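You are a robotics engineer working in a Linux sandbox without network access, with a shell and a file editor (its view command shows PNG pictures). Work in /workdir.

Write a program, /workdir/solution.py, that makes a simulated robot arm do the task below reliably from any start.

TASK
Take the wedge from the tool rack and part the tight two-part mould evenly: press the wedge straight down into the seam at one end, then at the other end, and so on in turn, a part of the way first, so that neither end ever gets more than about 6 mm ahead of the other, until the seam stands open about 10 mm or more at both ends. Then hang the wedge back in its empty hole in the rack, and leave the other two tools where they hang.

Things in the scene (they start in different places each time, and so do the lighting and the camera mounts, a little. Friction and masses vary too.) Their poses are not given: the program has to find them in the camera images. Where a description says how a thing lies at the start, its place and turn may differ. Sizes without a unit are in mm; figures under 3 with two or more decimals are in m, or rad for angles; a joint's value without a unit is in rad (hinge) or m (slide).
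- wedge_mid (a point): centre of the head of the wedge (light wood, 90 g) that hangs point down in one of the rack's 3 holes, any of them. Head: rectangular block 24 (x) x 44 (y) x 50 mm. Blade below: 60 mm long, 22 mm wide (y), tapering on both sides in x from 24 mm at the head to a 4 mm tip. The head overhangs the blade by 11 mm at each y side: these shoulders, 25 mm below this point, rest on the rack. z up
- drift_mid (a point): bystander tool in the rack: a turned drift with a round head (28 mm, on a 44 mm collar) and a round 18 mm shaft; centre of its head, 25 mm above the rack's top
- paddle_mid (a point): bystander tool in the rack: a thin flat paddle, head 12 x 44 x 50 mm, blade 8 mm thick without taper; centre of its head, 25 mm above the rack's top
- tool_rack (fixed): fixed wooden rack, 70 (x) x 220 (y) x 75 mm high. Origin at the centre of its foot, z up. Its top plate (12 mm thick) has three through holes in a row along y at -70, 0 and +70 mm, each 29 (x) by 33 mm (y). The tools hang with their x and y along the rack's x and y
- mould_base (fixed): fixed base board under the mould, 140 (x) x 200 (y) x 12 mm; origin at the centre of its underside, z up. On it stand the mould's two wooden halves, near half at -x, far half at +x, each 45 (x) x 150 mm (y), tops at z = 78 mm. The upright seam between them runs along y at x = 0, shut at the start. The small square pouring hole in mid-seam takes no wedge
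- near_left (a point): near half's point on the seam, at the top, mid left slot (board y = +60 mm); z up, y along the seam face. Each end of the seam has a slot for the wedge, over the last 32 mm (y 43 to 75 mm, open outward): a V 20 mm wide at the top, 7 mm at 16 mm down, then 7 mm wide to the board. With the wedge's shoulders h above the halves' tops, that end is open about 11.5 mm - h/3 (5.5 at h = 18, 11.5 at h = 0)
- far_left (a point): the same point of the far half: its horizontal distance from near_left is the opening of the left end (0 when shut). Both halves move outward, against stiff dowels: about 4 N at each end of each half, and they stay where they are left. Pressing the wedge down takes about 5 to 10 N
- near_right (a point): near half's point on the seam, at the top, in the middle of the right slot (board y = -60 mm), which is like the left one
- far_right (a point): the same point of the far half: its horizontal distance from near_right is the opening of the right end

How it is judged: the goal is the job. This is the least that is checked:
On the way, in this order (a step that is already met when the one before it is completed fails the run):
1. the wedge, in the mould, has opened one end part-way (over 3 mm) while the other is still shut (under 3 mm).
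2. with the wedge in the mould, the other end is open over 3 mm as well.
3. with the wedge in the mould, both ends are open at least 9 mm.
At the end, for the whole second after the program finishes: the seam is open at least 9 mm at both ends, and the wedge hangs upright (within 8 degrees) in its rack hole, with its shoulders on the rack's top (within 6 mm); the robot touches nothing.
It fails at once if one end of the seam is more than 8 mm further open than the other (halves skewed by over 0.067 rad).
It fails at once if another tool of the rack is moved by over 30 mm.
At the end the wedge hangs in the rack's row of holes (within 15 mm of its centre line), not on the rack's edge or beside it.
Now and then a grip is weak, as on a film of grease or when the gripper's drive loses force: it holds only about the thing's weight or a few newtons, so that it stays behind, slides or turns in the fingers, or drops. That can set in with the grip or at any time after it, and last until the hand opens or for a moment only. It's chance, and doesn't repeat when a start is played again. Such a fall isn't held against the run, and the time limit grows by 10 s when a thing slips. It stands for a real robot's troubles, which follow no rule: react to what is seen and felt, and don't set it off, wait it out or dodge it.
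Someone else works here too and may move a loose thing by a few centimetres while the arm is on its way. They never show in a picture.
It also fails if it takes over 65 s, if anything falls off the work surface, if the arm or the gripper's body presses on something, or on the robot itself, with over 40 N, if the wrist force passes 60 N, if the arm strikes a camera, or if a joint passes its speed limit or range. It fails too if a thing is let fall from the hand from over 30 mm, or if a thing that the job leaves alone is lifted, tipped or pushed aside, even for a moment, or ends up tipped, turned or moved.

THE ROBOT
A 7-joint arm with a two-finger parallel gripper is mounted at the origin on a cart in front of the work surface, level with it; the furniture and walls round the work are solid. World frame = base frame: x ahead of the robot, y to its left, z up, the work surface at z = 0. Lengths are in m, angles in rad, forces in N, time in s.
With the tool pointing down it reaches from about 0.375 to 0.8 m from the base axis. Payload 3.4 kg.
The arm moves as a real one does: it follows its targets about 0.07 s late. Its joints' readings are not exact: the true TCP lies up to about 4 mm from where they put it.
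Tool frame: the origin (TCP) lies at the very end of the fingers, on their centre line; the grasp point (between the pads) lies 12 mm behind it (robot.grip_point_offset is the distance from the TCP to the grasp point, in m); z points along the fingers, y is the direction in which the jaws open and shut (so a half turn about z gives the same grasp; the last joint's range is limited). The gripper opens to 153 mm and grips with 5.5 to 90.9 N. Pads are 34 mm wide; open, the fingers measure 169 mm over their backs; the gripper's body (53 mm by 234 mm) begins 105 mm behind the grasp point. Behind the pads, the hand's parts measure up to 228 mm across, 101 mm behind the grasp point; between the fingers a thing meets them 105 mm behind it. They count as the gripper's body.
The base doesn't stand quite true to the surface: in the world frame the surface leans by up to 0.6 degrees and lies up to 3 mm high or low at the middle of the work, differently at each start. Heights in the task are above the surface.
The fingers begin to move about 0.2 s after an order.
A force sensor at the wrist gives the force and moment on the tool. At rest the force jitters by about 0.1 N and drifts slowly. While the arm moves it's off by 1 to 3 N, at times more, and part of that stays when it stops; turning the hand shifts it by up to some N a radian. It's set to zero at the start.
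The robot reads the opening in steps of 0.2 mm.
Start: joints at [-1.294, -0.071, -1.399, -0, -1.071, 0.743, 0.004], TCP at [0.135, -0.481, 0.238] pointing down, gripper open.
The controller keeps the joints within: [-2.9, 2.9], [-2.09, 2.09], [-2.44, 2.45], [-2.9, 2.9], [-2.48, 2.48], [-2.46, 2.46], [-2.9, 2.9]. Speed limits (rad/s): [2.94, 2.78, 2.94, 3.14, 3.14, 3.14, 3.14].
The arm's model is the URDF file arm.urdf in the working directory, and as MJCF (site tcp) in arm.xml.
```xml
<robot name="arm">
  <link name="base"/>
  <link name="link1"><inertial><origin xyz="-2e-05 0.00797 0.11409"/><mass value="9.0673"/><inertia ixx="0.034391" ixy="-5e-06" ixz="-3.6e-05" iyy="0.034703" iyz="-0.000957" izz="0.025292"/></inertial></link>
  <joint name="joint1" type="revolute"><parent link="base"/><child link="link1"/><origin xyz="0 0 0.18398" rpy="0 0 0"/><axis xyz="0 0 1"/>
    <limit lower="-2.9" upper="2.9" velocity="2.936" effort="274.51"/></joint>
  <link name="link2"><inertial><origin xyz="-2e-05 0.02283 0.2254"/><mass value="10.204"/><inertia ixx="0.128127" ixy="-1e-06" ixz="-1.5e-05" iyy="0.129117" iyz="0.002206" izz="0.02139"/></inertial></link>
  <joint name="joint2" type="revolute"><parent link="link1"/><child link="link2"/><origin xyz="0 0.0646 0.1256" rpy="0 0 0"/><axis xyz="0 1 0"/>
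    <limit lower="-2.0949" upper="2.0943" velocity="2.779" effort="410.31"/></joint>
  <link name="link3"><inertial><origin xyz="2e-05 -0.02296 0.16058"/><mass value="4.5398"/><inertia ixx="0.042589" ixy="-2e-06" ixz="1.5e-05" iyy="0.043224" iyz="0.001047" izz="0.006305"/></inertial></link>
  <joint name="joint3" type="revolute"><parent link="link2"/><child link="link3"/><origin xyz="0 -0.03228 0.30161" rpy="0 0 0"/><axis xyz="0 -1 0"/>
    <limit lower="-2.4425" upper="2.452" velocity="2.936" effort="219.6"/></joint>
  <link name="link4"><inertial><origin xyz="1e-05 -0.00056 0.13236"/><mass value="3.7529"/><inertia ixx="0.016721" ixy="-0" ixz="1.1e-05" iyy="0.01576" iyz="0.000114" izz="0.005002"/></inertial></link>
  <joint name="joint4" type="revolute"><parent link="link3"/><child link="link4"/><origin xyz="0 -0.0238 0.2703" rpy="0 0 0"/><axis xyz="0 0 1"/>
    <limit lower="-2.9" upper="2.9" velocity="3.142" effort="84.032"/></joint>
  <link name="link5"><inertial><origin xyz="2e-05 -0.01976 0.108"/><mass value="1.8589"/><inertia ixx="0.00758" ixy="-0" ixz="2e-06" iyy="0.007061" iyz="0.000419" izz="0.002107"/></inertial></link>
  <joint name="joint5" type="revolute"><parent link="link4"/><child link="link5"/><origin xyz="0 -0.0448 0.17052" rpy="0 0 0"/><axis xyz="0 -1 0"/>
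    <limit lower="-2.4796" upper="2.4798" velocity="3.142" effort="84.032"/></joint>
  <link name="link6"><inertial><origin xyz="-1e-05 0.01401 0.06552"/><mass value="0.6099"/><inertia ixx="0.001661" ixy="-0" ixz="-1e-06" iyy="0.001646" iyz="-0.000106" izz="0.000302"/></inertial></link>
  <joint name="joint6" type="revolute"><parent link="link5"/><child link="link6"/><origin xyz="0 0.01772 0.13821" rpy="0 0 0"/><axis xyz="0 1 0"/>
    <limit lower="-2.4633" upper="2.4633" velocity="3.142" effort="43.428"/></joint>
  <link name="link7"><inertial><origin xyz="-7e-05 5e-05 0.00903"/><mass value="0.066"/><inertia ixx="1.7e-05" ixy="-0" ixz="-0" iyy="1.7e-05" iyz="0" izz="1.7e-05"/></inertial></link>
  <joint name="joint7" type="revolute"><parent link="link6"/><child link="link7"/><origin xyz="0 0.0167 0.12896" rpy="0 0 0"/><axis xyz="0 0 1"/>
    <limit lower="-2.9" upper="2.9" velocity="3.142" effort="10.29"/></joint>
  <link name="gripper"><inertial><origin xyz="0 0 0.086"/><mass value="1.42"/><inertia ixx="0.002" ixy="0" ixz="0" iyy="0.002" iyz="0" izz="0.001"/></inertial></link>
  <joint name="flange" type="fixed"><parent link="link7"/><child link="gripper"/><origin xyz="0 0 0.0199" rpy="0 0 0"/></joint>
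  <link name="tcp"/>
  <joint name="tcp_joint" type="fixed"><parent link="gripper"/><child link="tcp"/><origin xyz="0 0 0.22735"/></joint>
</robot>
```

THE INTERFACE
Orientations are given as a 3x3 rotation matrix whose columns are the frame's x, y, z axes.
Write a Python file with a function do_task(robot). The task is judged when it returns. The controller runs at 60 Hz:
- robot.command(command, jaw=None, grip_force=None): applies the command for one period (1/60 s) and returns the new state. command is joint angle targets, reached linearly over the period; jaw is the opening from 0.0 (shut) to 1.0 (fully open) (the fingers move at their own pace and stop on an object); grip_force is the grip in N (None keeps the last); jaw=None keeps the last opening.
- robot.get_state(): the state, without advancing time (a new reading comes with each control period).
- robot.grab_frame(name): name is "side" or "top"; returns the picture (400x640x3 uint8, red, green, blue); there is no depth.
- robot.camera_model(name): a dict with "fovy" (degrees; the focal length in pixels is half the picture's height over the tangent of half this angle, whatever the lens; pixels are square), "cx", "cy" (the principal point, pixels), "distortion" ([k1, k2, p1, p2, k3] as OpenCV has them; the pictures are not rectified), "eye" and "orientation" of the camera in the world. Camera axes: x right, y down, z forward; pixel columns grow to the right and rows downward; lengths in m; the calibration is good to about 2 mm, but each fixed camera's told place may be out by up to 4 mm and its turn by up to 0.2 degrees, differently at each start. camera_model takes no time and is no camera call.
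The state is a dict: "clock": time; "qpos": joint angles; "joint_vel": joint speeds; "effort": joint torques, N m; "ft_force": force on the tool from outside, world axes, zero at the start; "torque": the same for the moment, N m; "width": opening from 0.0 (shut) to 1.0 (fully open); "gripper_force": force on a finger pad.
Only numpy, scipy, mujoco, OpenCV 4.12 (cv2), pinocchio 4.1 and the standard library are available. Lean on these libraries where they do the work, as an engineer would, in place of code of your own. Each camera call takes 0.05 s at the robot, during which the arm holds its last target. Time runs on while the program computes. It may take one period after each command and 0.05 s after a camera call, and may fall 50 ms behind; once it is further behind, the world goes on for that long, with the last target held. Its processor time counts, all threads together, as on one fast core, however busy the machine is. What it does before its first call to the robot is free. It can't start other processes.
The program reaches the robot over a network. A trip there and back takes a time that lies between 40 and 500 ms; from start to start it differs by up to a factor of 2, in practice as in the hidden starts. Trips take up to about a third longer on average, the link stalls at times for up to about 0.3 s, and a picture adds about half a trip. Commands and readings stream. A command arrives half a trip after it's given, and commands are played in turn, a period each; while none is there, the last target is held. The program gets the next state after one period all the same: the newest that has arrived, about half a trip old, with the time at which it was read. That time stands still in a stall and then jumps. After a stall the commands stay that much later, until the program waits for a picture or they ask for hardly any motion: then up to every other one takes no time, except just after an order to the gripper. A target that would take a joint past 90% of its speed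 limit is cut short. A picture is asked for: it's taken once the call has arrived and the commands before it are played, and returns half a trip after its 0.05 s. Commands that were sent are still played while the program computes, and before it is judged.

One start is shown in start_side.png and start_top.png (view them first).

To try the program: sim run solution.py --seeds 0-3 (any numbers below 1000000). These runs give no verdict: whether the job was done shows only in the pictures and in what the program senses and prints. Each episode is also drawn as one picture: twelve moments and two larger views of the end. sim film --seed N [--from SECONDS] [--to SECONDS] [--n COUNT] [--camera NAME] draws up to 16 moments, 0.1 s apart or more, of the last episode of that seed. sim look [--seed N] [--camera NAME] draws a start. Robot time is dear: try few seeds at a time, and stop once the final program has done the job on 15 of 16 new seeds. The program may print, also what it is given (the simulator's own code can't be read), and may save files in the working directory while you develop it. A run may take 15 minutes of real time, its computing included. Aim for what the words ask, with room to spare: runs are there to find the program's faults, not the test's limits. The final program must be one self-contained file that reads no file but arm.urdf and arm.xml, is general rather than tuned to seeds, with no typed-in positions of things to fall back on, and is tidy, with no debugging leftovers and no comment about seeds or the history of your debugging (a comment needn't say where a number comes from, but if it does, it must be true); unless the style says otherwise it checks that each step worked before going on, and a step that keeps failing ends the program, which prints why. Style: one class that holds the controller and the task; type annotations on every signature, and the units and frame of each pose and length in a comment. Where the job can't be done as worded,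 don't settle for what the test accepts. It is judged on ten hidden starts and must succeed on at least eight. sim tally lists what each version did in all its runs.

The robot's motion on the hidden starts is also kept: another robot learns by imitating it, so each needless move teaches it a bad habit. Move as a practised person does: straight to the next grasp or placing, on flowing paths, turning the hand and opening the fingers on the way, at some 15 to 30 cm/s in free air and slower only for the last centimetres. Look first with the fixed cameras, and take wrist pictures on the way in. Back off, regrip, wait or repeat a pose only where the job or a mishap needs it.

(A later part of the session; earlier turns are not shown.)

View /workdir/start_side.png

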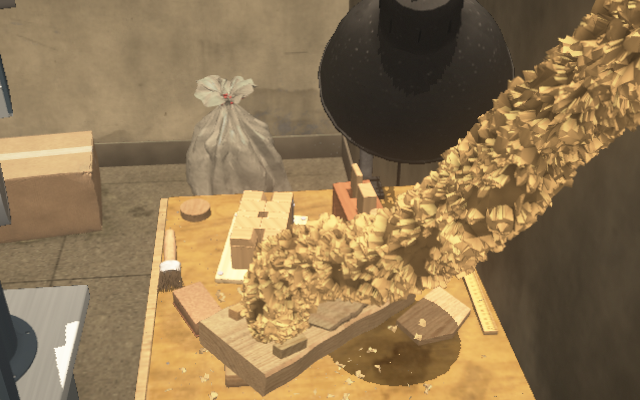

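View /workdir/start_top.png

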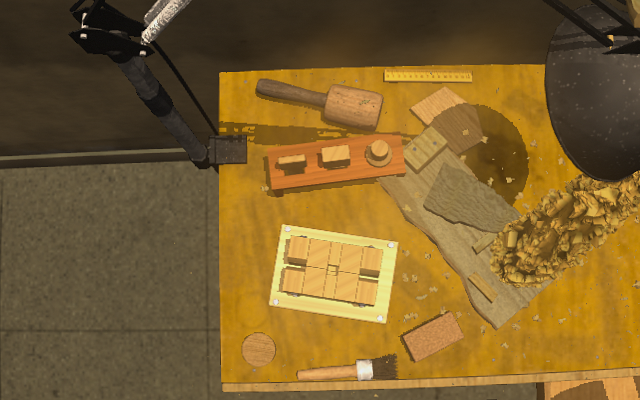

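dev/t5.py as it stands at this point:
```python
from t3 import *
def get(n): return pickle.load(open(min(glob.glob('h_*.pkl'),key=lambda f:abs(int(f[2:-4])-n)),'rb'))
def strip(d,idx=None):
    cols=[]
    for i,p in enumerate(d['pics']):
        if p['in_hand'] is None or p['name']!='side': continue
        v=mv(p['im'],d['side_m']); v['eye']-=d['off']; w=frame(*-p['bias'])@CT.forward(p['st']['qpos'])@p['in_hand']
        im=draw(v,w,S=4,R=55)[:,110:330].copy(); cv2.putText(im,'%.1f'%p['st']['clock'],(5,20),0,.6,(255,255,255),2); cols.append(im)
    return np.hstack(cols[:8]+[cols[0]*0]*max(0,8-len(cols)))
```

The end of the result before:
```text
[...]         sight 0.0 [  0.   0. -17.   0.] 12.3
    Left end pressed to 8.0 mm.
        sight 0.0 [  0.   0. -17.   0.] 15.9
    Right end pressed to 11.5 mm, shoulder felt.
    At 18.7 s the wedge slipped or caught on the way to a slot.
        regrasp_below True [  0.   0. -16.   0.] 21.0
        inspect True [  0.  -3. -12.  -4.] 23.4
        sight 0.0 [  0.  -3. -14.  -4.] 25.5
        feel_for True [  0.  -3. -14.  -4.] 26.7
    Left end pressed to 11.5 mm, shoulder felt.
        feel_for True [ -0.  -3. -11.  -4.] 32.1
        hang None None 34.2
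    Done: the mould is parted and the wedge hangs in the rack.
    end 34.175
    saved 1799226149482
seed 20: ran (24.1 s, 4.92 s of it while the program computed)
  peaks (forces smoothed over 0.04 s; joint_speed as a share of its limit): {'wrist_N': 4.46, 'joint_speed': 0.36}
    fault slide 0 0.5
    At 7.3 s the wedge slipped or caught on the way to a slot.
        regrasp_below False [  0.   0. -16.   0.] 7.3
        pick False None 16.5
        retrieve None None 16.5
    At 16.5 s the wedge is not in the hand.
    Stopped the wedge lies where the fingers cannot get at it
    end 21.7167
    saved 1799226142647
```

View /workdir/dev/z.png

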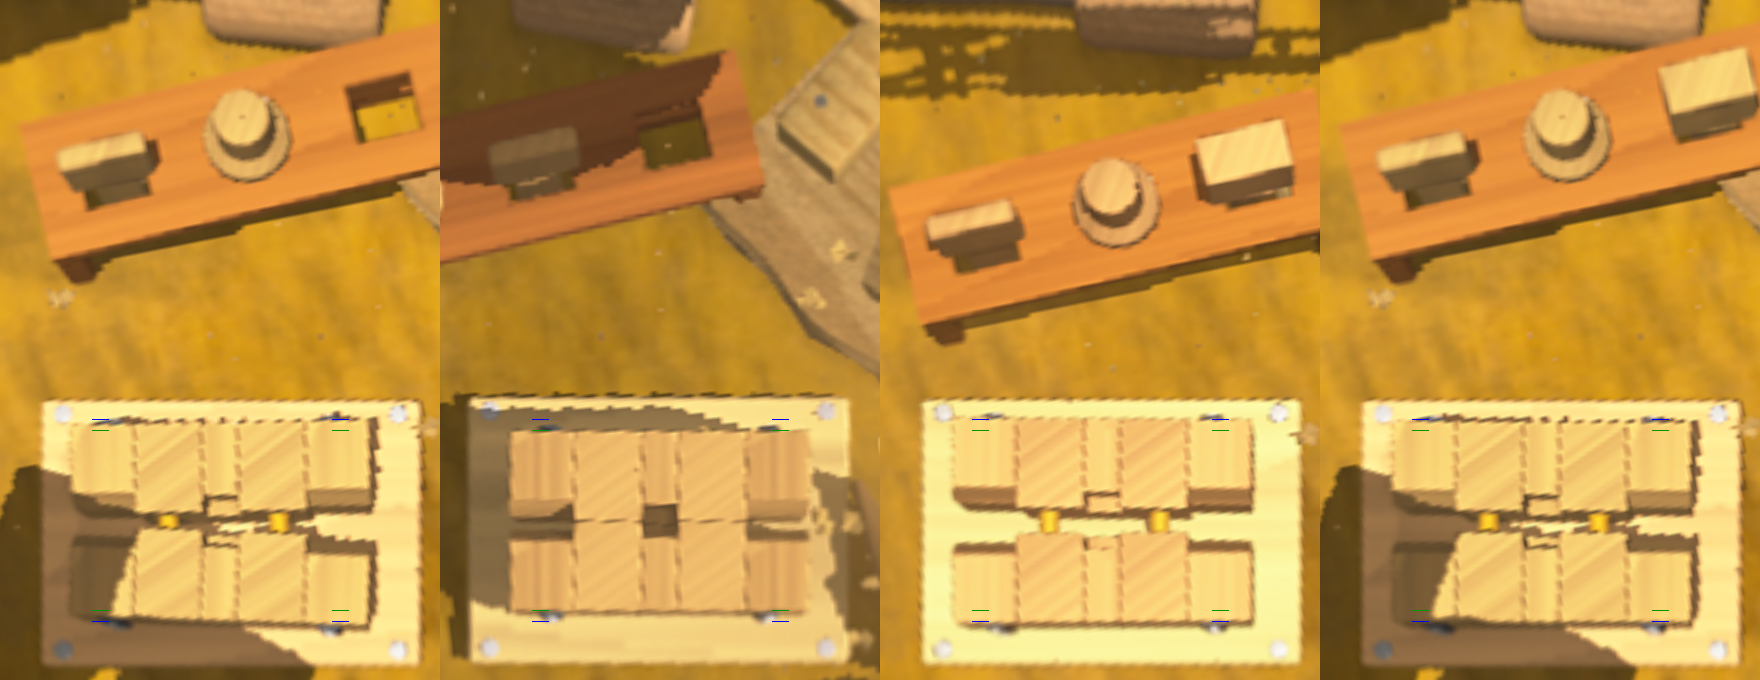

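```bash
cd /workdir; sim film --seed 13 --from 28.5 --to 31.5 --n 4;  cd dev; python - <<'E'
from t5 import *
d=get(1799226142647); cols=[]
idx=[i for i,p in enumerate(d['pics']) if p['name']=='top'][1:]
for i in idx[:2]:
    E,V=views(d,i,i+1); w=find_loose_wedge(V,d['mould'],d['rack']); print(coordinates(w))
    try: print([coordinates(x) if np.ndim(x) else x for x in plan_pick(w,d['mould'],d['rack'])])
    except Exception as e: print(e)
    cols.append(np.hstack([draw(V[0],w),draw(V[0],w,'v'),draw(V[1],w)]))
cv2.imwrite('z.png',np.vstack(cols))
E
ls -t /workdir/pics | head -1
```

View /workdir/dev/z.png

View /workdir/pics/part_3_13.png

```text
picture: /workdir/pics/part_3_13.png
[ 0.45  0.25  0.1  -1.61  0.    1.57]
[array([ 0.42,  0.25,  0.1 , -1.61,  0.  ,  0.  ]), array([ 0.  ,  0.03,  0.  , -0.  ,  0.  ,  1.57]), 0.048]
[ 0.46  0.27  0.03 -1.69  0.    1.57]
the wedge lies where the fingers cannot get at it
part_3_13.png
```

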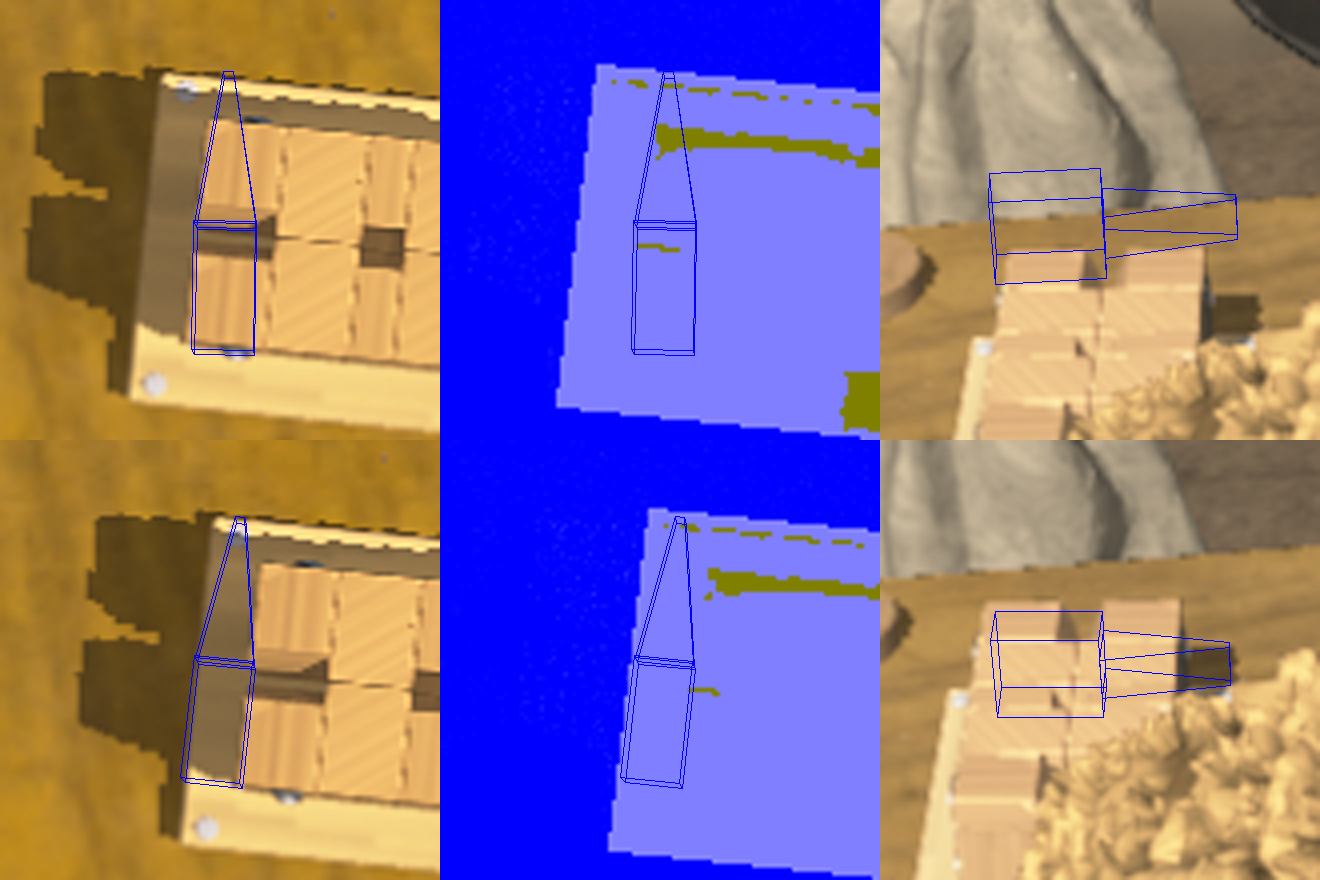

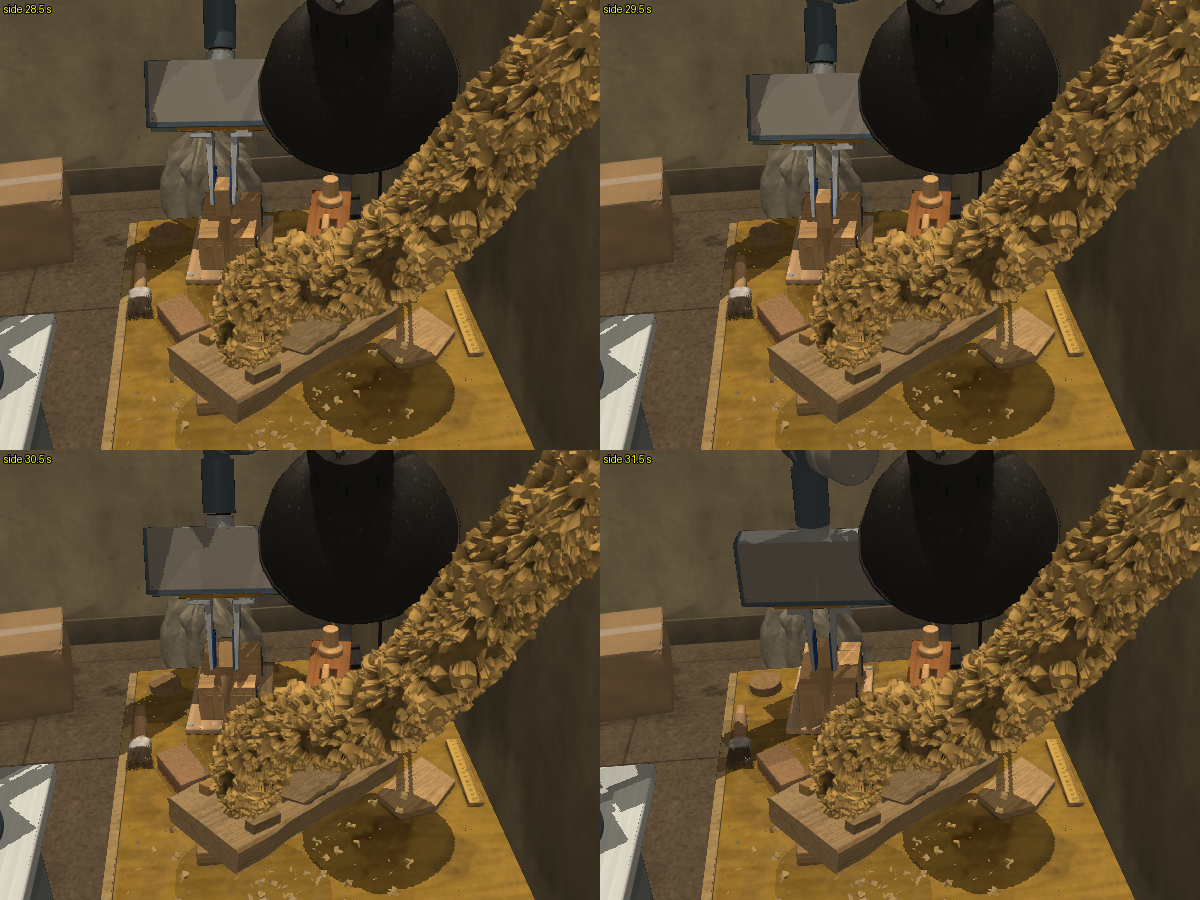

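```bash
cd /workdir/dev; python - <<'E'
from t5 import *
d=get(1799226142647); P=d['pics']
cv2.imwrite('z.png',np.vstack([np.hstack([P[i]['im'],P[i+1]['im']]) for i in (0,2)])[...,::-1])
for d in load(24):
    r=[]
    for p in d['pics']:
        ref=d['pics'][0 if p['name']=='top' else 1]['im'].astype(float)+1
        q=np.median(((p['im']+1.)/ref).reshape(-1,3),0); r.append('%s%.2f/%.2f'%(p['name'][0],q[1],q[2]/q[0]))
    print(' '.join(r[2:12]))
E
```

View /workdir/dev/z.png

```text
s1.05/1.00 s1.05/1.00 s1.05/1.00 s1.05/1.00 t1.00/1.00 s1.02/1.00
s1.05/1.00 s1.05/1.00 s1.05/1.00 s1.05/1.00 t1.00/1.00 s1.02/1.00
s1.04/1.00 s1.01/1.00 s1.04/1.00 s1.01/1.00 t0.99/1.01 s1.00/1.00
s0.97/1.00 s1.00/1.00 s0.97/1.00 s1.00/1.00 t1.01/1.00 s1.07/1.00
t0.99/1.00 s1.00/1.00
t0.99/1.00 s0.94/1.00
s1.05/1.00 s1.04/1.00 t0.99/1.01 s1.00/1.00
t0.99/1.00 s1.00/1.00
t0.99/1.00 s1.00/1.00
s1.04/1.00 t0.99/1.00 s1.01/1.00
s1.04/1.00 s1.03/1.00 t0.99/1.01 s1.00/1.00
s1.06/1.00 s1.05/1.00 s1.07/1.00 s1.05/1.00 t0.99/1.00 s1.01/1.00
t1.00/1.00 s1.00/1.00 s1.04/1.00 s1.05/1.00 s1.04/1.00 s1.05/1.00 s1.04/1.00 t1.00/1.00
s1.05/1.00 s1.04/1.00 t1.00/1.00 s1.00/1.00
s1.06/1.00 s1.05/1.00 s1.07/1.00 s1.05/1.00 t0.99/1.00 s1.01/1.00 s1.05/1.00 t0.99/1.00
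s0.95/1.00 s0.95/1.00 s0.95/1.00 t1.02/1.01 s0.95/1.00
s1.05/1.00 t1.00/1.00 s1.00/1.00 s1.04/1.00 s1.05/1.00 s1.03/1.00 s1.05/1.00 s1.03/1.00 t1.00/1.00 t0.99/1.00
s1.05/1.00 s1.06/1.00 s1.05/1.00 s1.06/1.00 s1.05/1.00 s1.06/1.00 s1.05/1.00 s1.05/1.00 s1.06/1.00 s1.05/1.00
t0.91/0.99 s0.94/1.00 t0.91/0.99 s0.94/1.00 t0.92/0.99 s0.94/1.00
s1.05/1.00 s1.04/1.00 s1.05/1.00 s1.04/1.00 s1.03/1.00 t0.99/1.01 s1.01/1.00
s1.05/1.00 s1.06/1.00 s1.05/1.00 s1.06/1.00 s1.05/1.00 s1.06/1.00 s1.06/1.00 t1.03/1.00 s1.03/1.00
```

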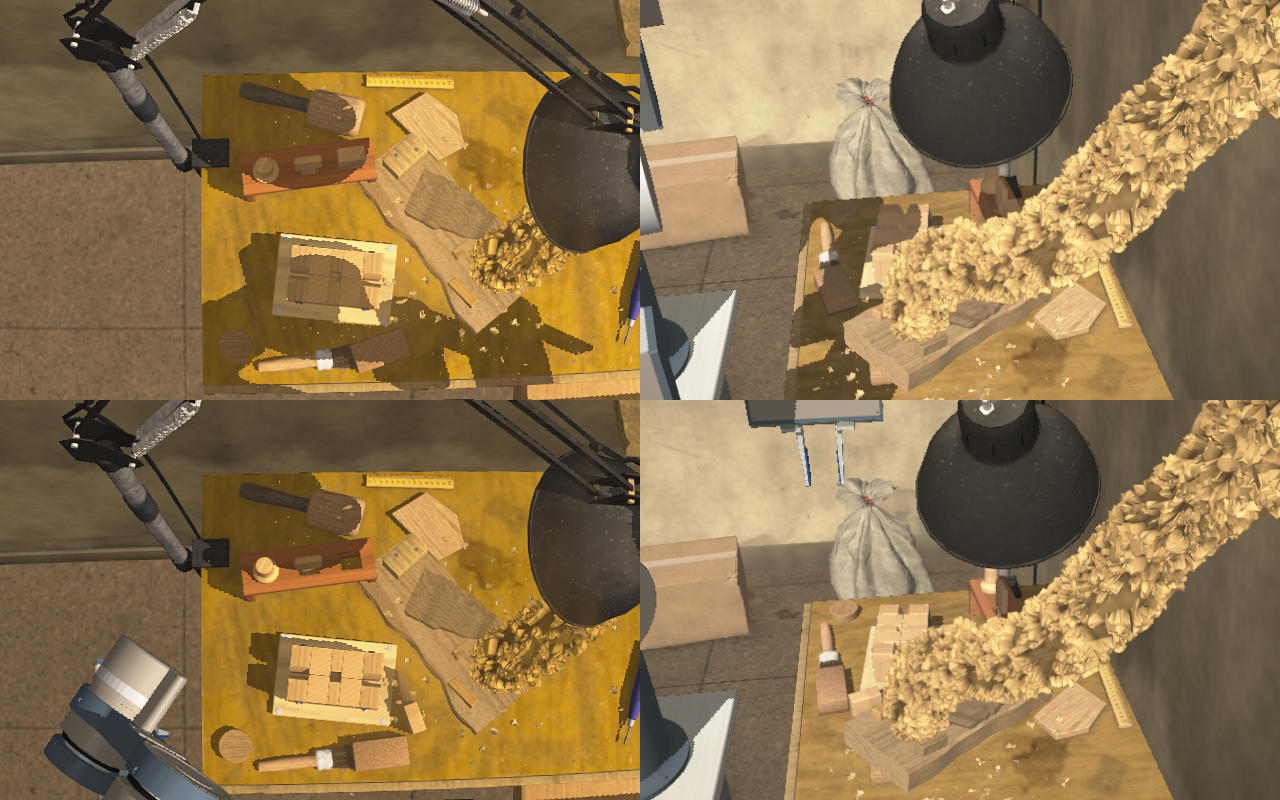

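```bash
cd /workdir; sim film --seed 20 --from 1.5 --to 3.7 --n 12 --camera top; ls -t pics | head -1; cd dev; cat > lamp.py <<'E'
from t5 import *
def shade(im):
    m=((im.max(2)<75)&(im[...,0].astype(int)-im[...,2]<14)).astype(np.uint8); m[175:]=0; m[:,:230]=0; m[:,560:]=0
    m=cv2.morphologyEx(m,cv2.MORPH_OPEN,np.ones((9,9))); n,l,st,c=cv2.connectedComponentsWithStats(m); k=1+st[1:,4].argmax()
    rows=[r for r in range(60,175) if (l[r]==k).any()]
    return min(np.nonzero(l[r]==k)[0][0] for r in rows), rows[-1]
if __name__=='__main__':
  for f in sorted(glob.glob('h_*.pkl')):
    d=pickle.load(open(f,'rb')); S=[p for p in d['pics'] if p['name']=='side']
    a,b=shade(S[0]['im']),shade(S[-1]['im'])
    print(f,a[0],a[1],b[0]-a[0],b[1]-a[1],back(d['side_m'],[(a[0],85)],.46)[0] if 0 else '')
E
python lamp.py
```

View /workdir/pics/part_4_20.png

```text
picture: /workdir/pics/part_4_20.png
part_4_20.png
h_1799224149458.pkl 283 158 0 0 
h_1799224150346.pkl 277 146 0 0 
h_1799224150508.pkl 268 151 0 0 
h_1799224155296.pkl 300 171 1 0 
h_1799224328839.pkl 386 109 3 -6 
h_1799224328988.pkl 284 168 0 2 
h_1799224334336.pkl 287 160 0 0 
h_1799224334825.pkl 311 155 -3 0 
h_1799224339345.pkl 278 164 0 0 
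h_1799224339728.pkl 317 163 0 0 
h_1799224346532.pkl 281 154 0 0 
h_1799224351671.pkl 287 152 0 0 
h_1799224952067.pkl 386 109 -12 -7 
h_1799224971570.pkl 287 160 0 0 
h_1799225010977.pkl 287 152 0 0 
h_1799225372431.pkl 251 165 27 3 
h_1799225388101.pkl 290 164 0 0 
h_1799225406159.pkl 301 163 0 0 
h_1799226142620.pkl 251 165 27 2 
h_1799226149440.pkl 290 164 0 0 
h_1799226152929.pkl 301 163 -1 0
```

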